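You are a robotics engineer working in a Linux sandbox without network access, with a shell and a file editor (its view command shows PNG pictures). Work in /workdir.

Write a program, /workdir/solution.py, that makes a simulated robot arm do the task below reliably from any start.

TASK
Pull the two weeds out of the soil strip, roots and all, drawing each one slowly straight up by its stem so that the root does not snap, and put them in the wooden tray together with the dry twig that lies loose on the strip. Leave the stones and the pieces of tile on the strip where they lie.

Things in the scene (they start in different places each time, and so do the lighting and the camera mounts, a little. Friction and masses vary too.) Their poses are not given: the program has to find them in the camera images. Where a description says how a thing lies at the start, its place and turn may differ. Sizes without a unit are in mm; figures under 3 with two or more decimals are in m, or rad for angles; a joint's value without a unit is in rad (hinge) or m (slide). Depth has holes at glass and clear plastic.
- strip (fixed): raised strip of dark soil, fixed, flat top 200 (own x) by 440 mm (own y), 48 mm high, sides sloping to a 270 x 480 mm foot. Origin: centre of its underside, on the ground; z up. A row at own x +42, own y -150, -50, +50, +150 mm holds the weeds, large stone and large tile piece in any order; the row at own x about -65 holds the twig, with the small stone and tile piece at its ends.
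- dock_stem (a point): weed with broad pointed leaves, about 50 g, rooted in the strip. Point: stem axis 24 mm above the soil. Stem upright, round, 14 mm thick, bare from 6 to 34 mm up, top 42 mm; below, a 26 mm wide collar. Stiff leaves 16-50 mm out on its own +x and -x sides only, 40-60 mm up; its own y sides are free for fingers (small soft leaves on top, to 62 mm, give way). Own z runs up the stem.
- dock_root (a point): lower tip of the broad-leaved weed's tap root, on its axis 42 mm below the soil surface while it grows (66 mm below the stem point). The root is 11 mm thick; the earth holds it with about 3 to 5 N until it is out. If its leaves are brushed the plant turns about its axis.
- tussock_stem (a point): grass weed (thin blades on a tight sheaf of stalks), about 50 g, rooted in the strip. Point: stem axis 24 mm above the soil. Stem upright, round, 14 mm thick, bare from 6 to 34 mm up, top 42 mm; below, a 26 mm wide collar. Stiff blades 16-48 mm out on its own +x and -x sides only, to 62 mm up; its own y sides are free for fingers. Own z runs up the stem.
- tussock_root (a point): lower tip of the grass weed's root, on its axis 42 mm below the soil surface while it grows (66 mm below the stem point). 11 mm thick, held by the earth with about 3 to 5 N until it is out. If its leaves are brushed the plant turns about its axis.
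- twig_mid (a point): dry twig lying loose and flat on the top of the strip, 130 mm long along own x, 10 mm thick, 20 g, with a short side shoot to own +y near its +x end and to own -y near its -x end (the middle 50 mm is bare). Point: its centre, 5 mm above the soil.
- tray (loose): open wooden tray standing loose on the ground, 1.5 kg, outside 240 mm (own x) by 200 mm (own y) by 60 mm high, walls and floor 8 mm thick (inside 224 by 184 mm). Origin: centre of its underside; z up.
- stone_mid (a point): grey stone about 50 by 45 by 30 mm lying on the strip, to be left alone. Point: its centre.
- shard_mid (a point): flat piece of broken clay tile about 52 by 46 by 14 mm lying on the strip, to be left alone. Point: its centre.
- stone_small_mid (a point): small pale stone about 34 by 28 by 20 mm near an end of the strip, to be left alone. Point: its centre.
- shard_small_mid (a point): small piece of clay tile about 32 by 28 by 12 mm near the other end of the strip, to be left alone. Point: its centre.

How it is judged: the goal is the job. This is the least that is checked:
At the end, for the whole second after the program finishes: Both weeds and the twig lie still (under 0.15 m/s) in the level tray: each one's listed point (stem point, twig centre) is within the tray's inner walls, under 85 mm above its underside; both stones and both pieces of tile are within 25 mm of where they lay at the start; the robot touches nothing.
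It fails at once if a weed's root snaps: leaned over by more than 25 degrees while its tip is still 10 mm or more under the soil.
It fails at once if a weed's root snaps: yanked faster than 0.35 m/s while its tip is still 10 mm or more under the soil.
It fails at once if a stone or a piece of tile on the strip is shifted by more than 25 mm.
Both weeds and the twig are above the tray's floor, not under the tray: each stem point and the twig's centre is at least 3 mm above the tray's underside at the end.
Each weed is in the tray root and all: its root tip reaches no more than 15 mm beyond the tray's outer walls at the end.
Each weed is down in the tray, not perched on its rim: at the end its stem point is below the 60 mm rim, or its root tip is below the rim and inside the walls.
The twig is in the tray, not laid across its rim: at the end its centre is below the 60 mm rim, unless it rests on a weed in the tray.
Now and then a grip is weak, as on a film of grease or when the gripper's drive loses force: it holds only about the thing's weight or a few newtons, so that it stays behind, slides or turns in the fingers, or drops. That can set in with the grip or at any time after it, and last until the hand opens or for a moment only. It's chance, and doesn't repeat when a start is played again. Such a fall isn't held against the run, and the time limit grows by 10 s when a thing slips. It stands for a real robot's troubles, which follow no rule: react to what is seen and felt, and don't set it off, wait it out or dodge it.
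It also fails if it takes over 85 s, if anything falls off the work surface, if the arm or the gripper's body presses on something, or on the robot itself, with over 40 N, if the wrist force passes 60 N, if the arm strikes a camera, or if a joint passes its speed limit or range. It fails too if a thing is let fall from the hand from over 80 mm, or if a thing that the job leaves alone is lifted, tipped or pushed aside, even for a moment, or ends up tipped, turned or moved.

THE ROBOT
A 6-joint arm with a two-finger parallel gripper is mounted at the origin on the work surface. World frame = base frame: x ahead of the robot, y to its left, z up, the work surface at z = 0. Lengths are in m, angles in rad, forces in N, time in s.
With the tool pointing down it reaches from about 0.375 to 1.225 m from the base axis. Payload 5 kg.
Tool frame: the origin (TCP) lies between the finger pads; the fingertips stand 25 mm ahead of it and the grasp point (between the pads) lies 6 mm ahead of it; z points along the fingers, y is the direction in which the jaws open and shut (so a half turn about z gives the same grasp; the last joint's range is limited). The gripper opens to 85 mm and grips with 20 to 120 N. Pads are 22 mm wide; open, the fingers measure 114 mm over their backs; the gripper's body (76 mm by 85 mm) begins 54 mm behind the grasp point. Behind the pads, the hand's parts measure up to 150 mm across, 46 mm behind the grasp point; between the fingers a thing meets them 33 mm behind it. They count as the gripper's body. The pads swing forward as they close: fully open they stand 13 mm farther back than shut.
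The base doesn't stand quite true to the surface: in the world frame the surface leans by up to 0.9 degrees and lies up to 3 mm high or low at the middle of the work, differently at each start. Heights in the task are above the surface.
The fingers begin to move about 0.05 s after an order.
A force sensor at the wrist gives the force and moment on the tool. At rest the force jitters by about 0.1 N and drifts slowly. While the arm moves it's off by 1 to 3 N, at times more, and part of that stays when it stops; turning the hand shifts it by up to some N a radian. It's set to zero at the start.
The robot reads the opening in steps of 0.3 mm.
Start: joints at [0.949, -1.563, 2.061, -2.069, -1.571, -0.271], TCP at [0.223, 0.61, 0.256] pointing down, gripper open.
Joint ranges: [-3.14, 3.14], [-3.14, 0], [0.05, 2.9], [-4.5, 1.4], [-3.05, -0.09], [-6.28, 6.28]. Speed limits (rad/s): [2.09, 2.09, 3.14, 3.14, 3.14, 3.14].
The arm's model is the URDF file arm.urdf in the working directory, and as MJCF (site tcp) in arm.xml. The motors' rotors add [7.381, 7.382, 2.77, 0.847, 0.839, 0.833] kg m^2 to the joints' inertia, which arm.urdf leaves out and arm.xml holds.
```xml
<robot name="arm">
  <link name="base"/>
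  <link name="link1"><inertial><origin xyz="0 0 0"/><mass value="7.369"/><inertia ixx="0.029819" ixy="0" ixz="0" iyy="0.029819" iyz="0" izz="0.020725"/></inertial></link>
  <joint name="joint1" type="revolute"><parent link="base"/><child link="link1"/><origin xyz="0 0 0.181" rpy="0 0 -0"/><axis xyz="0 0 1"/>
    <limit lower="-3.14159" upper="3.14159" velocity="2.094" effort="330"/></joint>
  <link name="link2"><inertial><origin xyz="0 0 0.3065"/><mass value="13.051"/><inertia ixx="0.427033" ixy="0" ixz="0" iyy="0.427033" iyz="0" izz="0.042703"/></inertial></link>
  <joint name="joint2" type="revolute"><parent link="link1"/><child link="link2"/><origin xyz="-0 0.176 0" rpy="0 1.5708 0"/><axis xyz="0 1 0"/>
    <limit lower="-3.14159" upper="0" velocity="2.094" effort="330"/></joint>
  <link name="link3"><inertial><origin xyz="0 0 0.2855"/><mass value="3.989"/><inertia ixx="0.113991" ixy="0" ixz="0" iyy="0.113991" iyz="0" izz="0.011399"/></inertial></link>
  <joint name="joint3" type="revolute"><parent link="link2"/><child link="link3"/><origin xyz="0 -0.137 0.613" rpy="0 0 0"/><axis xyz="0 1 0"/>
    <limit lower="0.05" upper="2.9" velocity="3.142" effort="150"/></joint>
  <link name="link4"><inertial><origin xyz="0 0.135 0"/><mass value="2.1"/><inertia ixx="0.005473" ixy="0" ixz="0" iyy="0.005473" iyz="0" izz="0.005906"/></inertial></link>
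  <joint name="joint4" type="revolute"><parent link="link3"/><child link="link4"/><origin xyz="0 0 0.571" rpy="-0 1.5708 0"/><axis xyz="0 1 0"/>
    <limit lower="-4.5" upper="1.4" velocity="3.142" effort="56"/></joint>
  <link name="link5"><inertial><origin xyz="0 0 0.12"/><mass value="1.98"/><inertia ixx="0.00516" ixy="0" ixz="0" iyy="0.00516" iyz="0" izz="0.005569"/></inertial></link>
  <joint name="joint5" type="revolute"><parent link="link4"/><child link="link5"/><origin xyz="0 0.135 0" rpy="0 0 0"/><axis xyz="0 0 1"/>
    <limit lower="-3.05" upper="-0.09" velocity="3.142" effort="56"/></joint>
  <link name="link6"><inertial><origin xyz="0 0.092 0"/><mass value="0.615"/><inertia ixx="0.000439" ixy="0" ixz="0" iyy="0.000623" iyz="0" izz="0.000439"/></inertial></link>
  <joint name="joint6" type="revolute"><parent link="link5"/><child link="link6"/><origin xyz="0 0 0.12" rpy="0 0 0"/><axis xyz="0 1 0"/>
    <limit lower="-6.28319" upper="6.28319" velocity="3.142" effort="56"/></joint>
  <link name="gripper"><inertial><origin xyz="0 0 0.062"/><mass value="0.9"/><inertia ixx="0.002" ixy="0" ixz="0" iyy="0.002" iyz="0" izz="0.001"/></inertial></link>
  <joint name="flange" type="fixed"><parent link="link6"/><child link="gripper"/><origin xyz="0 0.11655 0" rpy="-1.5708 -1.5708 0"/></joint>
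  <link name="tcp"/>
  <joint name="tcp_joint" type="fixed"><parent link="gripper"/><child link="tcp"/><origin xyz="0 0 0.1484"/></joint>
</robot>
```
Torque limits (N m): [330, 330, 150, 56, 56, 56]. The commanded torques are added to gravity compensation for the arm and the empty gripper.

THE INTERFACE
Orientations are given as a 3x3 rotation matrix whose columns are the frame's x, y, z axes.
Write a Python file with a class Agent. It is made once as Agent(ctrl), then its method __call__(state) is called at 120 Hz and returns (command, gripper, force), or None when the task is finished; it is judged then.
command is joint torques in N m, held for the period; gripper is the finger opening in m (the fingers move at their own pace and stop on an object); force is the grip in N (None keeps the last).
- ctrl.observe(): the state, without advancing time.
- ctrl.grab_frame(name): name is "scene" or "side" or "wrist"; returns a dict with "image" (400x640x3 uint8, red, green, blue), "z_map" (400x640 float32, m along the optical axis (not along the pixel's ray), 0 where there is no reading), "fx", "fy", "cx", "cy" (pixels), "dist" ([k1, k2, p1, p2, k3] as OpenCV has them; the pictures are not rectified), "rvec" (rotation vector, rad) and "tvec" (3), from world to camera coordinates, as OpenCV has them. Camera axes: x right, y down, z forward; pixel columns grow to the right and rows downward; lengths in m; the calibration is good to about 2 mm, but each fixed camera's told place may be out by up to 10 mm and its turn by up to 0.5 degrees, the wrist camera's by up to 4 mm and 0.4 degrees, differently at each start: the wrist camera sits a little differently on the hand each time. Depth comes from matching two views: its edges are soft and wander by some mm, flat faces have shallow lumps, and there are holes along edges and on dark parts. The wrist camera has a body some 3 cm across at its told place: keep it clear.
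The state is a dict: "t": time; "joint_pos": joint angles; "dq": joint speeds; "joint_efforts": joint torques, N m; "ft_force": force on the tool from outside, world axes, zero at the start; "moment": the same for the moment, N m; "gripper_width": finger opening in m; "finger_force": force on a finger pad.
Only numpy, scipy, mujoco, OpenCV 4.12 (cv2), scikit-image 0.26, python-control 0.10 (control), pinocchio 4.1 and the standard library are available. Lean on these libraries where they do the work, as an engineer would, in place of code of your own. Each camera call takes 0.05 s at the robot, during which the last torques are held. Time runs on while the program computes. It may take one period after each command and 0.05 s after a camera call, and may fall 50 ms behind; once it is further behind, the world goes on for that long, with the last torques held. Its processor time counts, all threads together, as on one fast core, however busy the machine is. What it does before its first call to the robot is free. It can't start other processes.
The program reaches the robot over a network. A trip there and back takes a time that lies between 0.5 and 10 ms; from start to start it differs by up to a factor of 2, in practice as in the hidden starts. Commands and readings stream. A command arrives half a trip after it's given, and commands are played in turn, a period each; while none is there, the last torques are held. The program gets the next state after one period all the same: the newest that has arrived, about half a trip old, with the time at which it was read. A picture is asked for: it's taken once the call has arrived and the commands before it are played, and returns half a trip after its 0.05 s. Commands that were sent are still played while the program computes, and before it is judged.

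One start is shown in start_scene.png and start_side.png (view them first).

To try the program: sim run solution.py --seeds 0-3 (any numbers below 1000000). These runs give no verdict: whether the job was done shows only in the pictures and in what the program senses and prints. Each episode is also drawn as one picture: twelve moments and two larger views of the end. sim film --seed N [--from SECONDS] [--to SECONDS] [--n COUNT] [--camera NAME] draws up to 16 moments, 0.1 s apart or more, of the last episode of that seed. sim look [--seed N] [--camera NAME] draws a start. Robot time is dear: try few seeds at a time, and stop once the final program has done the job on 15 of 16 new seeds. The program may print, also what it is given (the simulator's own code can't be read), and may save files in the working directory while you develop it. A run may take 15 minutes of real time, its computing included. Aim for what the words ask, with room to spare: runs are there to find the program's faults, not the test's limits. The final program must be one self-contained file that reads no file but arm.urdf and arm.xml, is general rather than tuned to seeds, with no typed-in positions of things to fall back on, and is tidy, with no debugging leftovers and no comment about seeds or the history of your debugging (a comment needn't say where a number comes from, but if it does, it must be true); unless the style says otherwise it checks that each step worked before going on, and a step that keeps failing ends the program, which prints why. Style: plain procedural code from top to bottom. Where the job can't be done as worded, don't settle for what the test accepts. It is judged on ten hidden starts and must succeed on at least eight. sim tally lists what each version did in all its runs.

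```bash
cd /workdir; ls -la; cat arm.xml; sim --help; nproc
```

View /workdir/start_scene.png

View /workdir/start_side.png

```text
total 848
drwxr-xr-x  3 agent agent   4096 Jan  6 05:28 .
drwxr-xr-x 23 root  root    4096 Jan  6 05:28 ..
-rw-r--r--  1 agent agent   2861 Jan  1  1970 arm.urdf
-rw-r--r--  1 agent agent   1916 Jan  1  1970 arm.xml
drwxr-xr-x  2 agent agent   4096 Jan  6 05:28 pics
-rw-r--r--  1 agent agent 393693 Jan  1  1970 start_scene.png
-rw-r--r--  1 agent agent 447310 Jan  1  1970 start_side.png
<mujoco model="arm">
  <compiler angle="radian" eulerseq="XYZ"/>
  <worldbody>
    <body name="link1" pos="0 0 0.181" euler="0 0 -0">
      <joint name="joint1" axis="0 0 1" range="-3.14159 3.14159" armature="7.38"/>
      <inertial pos="0 0 0" mass="7.369" fullinertia="0.029819 0.029819 0.020725 0 0 0"/>
      <body name="link2" pos="-0 0.176 0" euler="0 1.5708 0">
        <joint name="joint2" axis="0 1 0" range="-3.14159 0" armature="7.38"/>
        <inertial pos="0 0 0.3065" mass="13.051" fullinertia="0.427033 0.427033 0.042703 0 0 0"/>
        <body name="link3" pos="0 -0.137 0.613" euler="0 0 0">
          <joint name="joint3" axis="0 1 0" range="0.05 2.9" armature="2.77"/>
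          <inertial pos="0 0 0.2855" mass="3.989" fullinertia="0.113991 0.113991 0.011399 0 0 0"/>
          <body name="link4" pos="0 0 0.571" euler="-0 1.5708 0">
            <joint name="joint4" axis="0 1 0" range="-4.5 1.4" armature="0.847"/>
            <inertial pos="0 0.135 0" mass="2.1" fullinertia="0.005473 0.005473 0.005906 0 0 0"/>
            <body name="link5" pos="0 0.135 0" euler="0 0 0">
              <joint name="joint5" axis="0 0 1" range="-3.05 -0.09" armature="0.839"/>
              <inertial pos="0 0 0.12" mass="1.98" fullinertia="0.00516 0.00516 0.005569 0 0 0"/>
              <body name="link6" pos="0 0 0.12" euler="0 0 0">
                <joint name="joint6" axis="0 1 0" range="-6.28319 6.28319" armature="0.833"/>
                <inertial pos="0 0.092 0" mass="0.615" fullinertia="0.000439 0.000623 0.000439 0 0 0"/>
                <body name="gripper" pos="0 0.11655 0" euler="-1.5708 -1.5708 0">
                  <inertial pos="0 0 0.062" mass="0.9" diaginertia="0.002 0.002 0.001"/>
                  <site name="tcp" pos="0 0 0.1484"/>
                </body>
              </body>
            </body>
          </body>
        </body>
      </body>
    </body>
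  </worldbody>
</mujoco>usage: sim [-h] {run,look,film,tally} ...

positional arguments:
  {run,look,film,tally}

options:
  -h, --help            show this help message and exit
4
```

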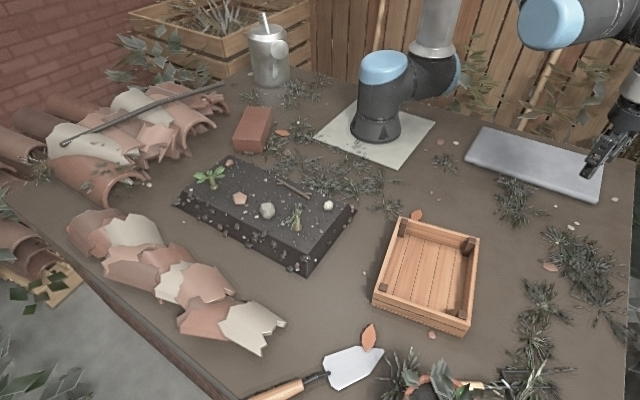

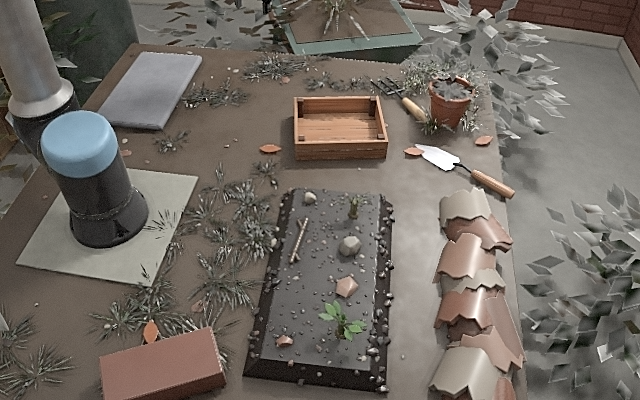

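```bash
cd /workdir; sim run --help; sim look --help; sim film --help; for s in 1 2 3 4 5 6; do sim look --seed $s; done; ls pics
```

```text
usage: sim run [-h] [--seeds SEEDS] [--film] program

positional arguments:
  program

options:
  -h, --help     show this help message and exit
  --seeds SEEDS
  --film
usage: sim look [-h] [--seed SEED] [--camera CAMERA]

options:
  -h, --help       show this help message and exit
  --seed SEED
  --camera CAMERA
usage: sim film [-h] [--seed SEED] [--from START] [--to STOP] [--n N]
                [--camera CAMERA]

options:
  -h, --help       show this help message and exit
  --seed SEED
  --from START
  --to STOP
  --n N
  --camera CAMERA
picture: /workdir/pics/look_1.png
picture: /workdir/pics/look_2.png
picture: /workdir/pics/look_3.png
picture: /workdir/pics/look_4.png
picture: /workdir/pics/look_5.png
picture: /workdir/pics/look_6.png
look_1.png
look_2.png
look_3.png
look_4.png
look_5.png
look_6.png
```

```bash
cd /workdir; python3 -c "
import cv2,numpy as np
ims=[cv2.imread(f'pics/look_{i}.png') for i in range(1,7)]
print(ims[0].shape)
cv2.imwrite('m.png',np.vstack([np.hstack(ims[i:i+2]) for i in (0,2,4)]))"
```

View /workdir/m.png

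```text
(400, 640, 3)
```

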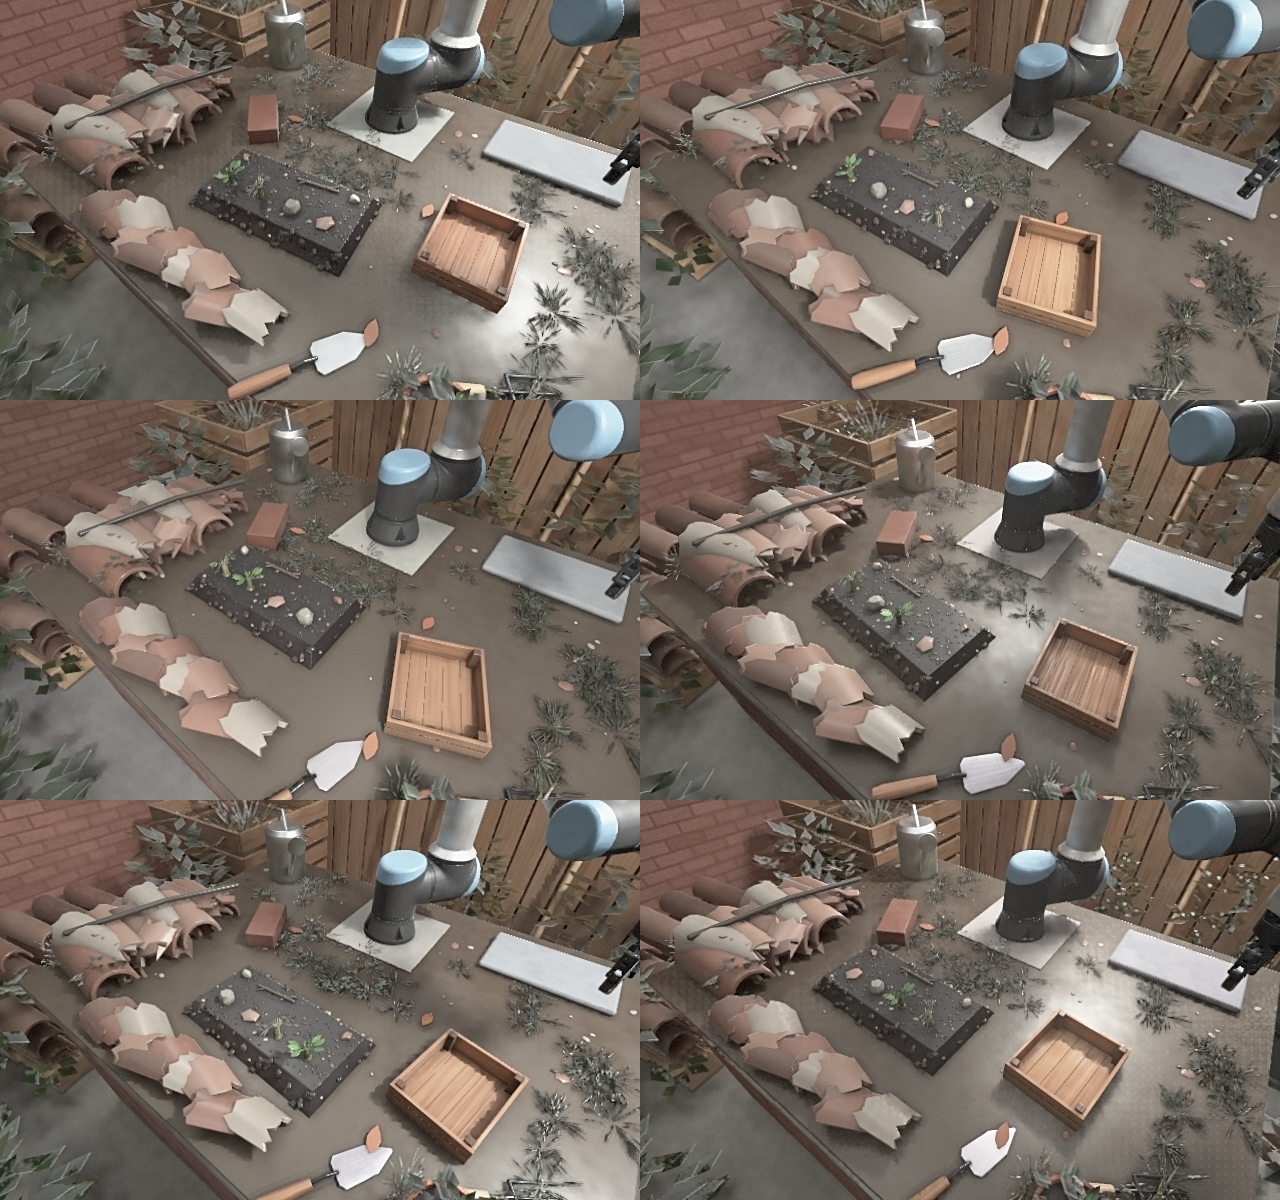

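```bash
cd /workdir; mkdir -p d; cat > probe0.py <<'E'
import numpy as np, pickle, os, glob
class Agent:
    def __init__(s, ctrl): s.c=ctrl
    def __call__(s, st):
        fr={n:s.c.grab_frame(n) for n in ('scene','side','wrist')}
        k=len(glob.glob('/workdir/d/p0_*'))
        pickle.dump((fr,st),open(f'/workdir/d/p0_{k}.pkl','wb'))
        print(st)
        for n,f in fr.items(): print(n,{a:b for a,b in f.items() if a not in('image','z_map')})
        return None
E
sim run probe0.py --seeds 0-2; ls d pics
```

```text
seed 0: ran (1.45 s)
  peaks (forces smoothed over 0.04 s; joint_speed as a share of its limit): {'wrist_N': 0.38, 'joint_speed': 0.0}
  printed:
    {'t': 0.0, 'joint_pos': array([ 0.94899402, -1.56291512,  2.06204767, -2.06851801, -1.57079918,
           -0.2710161 ]), 'dq': array([ 6.26932401e-04, -3.56446589e-04, -1.25523007e-03, -5.20009018e-04,
           -1.02896253e-03, -4.03252633e-05]), 'joint_efforts': array([ 1.99395111e-02, -4.25737099e+01, -4.12794303e+01, -4.14170178e+00,
           -1.91304061e-02,  1.65256884e-02]), 'ft_force': array([0., 0., 0.]), 'moment': array([-7.24102347e-05, -1.01883514e-03,  6.16303969e-04]), 'finger_force': 0.0, 'gripper_width': 0.085492}
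    scene {'fx': 339.32402719615436, 'fy': 339.32402719615436, 'cx': 317.43848563942294, 'cy': 200.1620603772311, 'dist': array([0.0157697, 0.       , 0.       , 0.       , 0.       ]), 'rvec': array([ 1.20942395,  2.34037148, -0.90923465]), 'tvec': array([ 0.23017437, -0.27249577,  1.26281681])}
    side {'fx': 517.7970087121445, 'fy': 517.7970087121445, 'cx': 317.92149226106164, 'cy': 200.0472893041113, 'dist': array([-0.15400201,  0.        ,  0.        ,  0.        ,  0.        ]), 'rvec': array([ 2.39991238,  0.1045852 , -0.05824807]), 'tvec': array([-0.50511714,  0.06724595,  1.20152238])}
    wrist {'fx': 309.91510749856593, 'fy': 309.91510749856593, 'cx': 320.3490248420838, 'cy': 198.6988898162852, 'dist': array([-0.04949247,  0.        ,  0.        ,  0.        ,  0.        ]), 'rvec': array([-2.80855266,  0.49718012,  0.07424004]), 'tvec': array([0.00108502, 0.58389483, 0.56632439])}
seed 1: ran (1.45 s)
  peaks (forces smoothed over 0.04 s; joint_speed as a share of its limit): {'wrist_N': 0.38, 'joint_speed': 0.0}
  printed:
    {'t': 0.0, 'joint_pos': array([ 0.94900763, -1.56291822,  2.06204403, -2.06852347, -1.57079642,
           -0.27099622]), 'dq': array([-2.33457104e-04,  2.42187342e-04, -1.07259346e-03, -5.90621905e-05,
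            1.34214166e-03,  1.03538453e-03]), 'joint_efforts': array([-6.45096084e-01, -4.15392840e+01, -4.15840812e+01, -4.16495753e+00,
            1.75564769e-02,  3.84326821e-02]), 'ft_force': array([0., 0., 0.]), 'moment': array([0.01180888, 0.00787213, 0.00444972]), 'finger_force': 0.0, 'gripper_width': 0.085492}
    scene {'fx': 339.32402719615436, 'fy': 339.32402719615436, 'cx': 317.43848563942294, 'cy': 200.1620603772311, 'dist': array([0.0157697, 0.       , 0.       , 0.       , 0.       ]), 'rvec': array([ 1.17968472,  2.39334766, -0.93267075]), 'tvec': array([ 0.27138745, -0.29986237,  1.24480795])}
    side {'fx': 517.7970087121445, 'fy': 517.7970087121445, 'cx': 317.92149226106164, 'cy': 200.0472893041113, 'dist': array([-0.15400201,  0.        ,  0.        ,  0.        ,  0.        ]), 'rvec': array([ 2.39166665,  0.15176464, -0.08692118]), 'tvec': array([-0.49405402,  0.06275026,  1.2164065 ])}
    wrist {'fx': 309.91510749856593, 'fy': 309.91510749856593, 'cx': 320.3490248420838, 'cy': 198.6988898162852, 'dist': array([-0.04949247,  0.        ,  0.        ,  0.        ,  0.        ]), 'rvec': array([-2.80855555,  0.49717191,  0.07423877]), 'tvec': array([0.00108482, 0.58389078, 0.56632281])}
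seed 2: ran (1.45 s)
  peaks (forces smoothed over 0.04 s; joint_speed as a share of its limit): {'wrist_N': 0.37, 'joint_speed': 0.0}
  printed:
    {'t': 0.0, 'joint_pos': array([ 0.94900985, -1.56290584,  2.06204048, -2.06851922, -1.57080541,
           -0.27099026]), 'dq': array([-0.00038718, -0.00052606,  0.00077073,  0.00044102,  0.00074403,
           -0.00094941]), 'joint_efforts': array([ 1.89479150e-01, -4.29135465e+01, -4.12066678e+01, -4.13532038e+00,
           -1.26608651e-02, -2.98035800e-02]), 'ft_force': array([0., 0., 0.]), 'moment': array([-0.00018128,  0.00171557,  0.0012937 ]), 'finger_force': 0.0, 'gripper_width': 0.085492}
    scene {'fx': 339.32402719615436, 'fy': 339.32402719615436, 'cx': 317.43848563942294, 'cy': 200.1620603772311, 'dist': array([0.0157697, 0.       , 0.       , 0.       , 0.       ]), 'rvec': array([ 1.14579781,  2.39177682, -0.91267747]), 'tvec': array([ 0.24589913, -0.27361657,  1.23854593])}
    side {'fx': 517.7970087121445, 'fy': 517.7970087121445, 'cx': 317.92149226106164, 'cy': 200.0472893041113, 'dist': array([-0.15400201,  0.        ,  0.        ,  0.        ,  0.        ]), 'rvec': array([ 2.37680308,  0.15812959, -0.02809946]), 'tvec': array([-0.51785855,  0.07227501,  1.19124276])}
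    wrist {'fx': 309.91510749856593, 'fy': 309.91510749856593, 'cx': 320.3490248420838, 'cy': 198.6988898162852, 'dist': array([-0.04949247,  0.        ,  0.        ,  0.        ,  0.        ]), 'rvec': array([-2.80855189,  0.49718186,  0.07424007]), 'tvec': array([0.0010788 , 0.58389847, 0.56632304])}
3 run
d:
p0_0.pkl
p0_1.pkl
p0_2.pkl

pics:
look_1.png
look_2.png
look_3.png
look_4.png
look_5.png
look_6.png
```

```bash
cd /workdir; cat > u.py <<'E'
import numpy as np, cv2, pickle, mujoco
def cloud(f):
    h,w=f['z_map'].shape
    K=np.array([[f['fx'],0,f['cx']],[0,f['fy'],f['cy']],[0,0,1]])
    uv=np.stack(np.meshgrid(np.arange(w),np.arange(h)),-1).reshape(-1,1,2).astype(np.float32)
    xy=cv2.undistortPoints(uv,K,f['dist']).reshape(h,w,2)
    z=f['z_map']; P=np.dstack([xy*z[...,None],z])
    R=cv2.Rodrigues(f['rvec'])[0]
    return (P-f['tvec'])@R, z>0
def ortho(P,C,x0,x1,y0,y1,res,z0,z1):
    i=((P[:,0]-x0)/res).astype(int); j=((P[:,1]-y0)/res).astype(int)
    n,m=int((x1-x0)/res),int((y1-y0)/res)
    ok=(P[:,0]>x0)&(P[:,1]>y0)&(i<n)&(j<m)&(P[:,2]<0.25)
    o=np.argsort(P[ok,2]); i,j,z,C=i[ok][o],j[ok][o],P[ok,2][o],C[ok][o]
    H=np.zeros((n,m,3),np.uint8); I=H.copy()
    H[i,j]=cv2.applyColorMap(np.clip((z-z0)/(z1-z0)*255,0,255).astype(np.uint8)[:,None],cv2.COLORMAP_TURBO)[:,0]
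    I[i,j]=C[:,::-1]
    return H,I
E
python3 -c "
from u import *
fr,st=pickle.load(open('d/p0_0.pkl','rb'))
m=mujoco.MjModel.from_xml_path('arm.xml');d=mujoco.MjData(m);d.qpos[:]=st['joint_pos'];mujoco.mj_forward(m,d)
p,Rt=d.site_xpos[0],d.site_xmat[0].reshape(3,3);print(p,Rt)
rows=[]
for n,f in fr.items():
    R=cv2.Rodrigues(f['rvec'])[0];c=-R.T@f['tvec'];print(n,c,R[2])
    if n=='wrist':print(Rt.T@(c-p),Rt.T@R.T)
    P,ok=cloud(f)
    if n!='wrist':rows.append(np.hstack(ortho(P[ok],f['image'][ok],0,1.2,-.7,.9,.004,-.02,.12)))
cv2.imwrite('m.png',cv2.resize(np.vstack(rows),None,fx=2,fy=2,interpolation=0))
f=fr['wrist'];cv2.imwrite('m2.png',np.hstack([f['image'][...,::-1],cv2.applyColorMap((f['z_map']*400).clip(0,255).astype(np.uint8),cv2.COLORMAP_TURBO)]))
"
```

View /workdir/m.png

View /workdir/m2.png

```text
[0.22308859 0.61002472 0.25554079] [[ 3.43641632e-01  9.39100508e-01 -8.15774369e-04]
 [ 9.39099863e-01 -3.43642404e-01 -1.16004507e-03]
 [-1.36973358e-03 -3.67453818e-04 -9.99998994e-01]]
scene [0.97732214 0.43639361 0.72369226] [-0.5402786  -0.40436429 -0.73796244]
side [ 0.58475265 -0.70140689  0.92658145] [-0.06600365  0.685547   -0.72503023]
wrist [0.24731991 0.67895276 0.37351893] [-0.09973084 -0.27109558 -0.95737189]
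[ 0.0728956  -0.0009743  -0.11807776] [[ 2.85531973e-04 -9.57766741e-01 -2.87546149e-01]
 [ 9.99999931e-01  3.41821610e-04 -1.45553735e-04]
 [ 2.37696014e-04 -2.87546087e-01  9.57766773e-01]]
```

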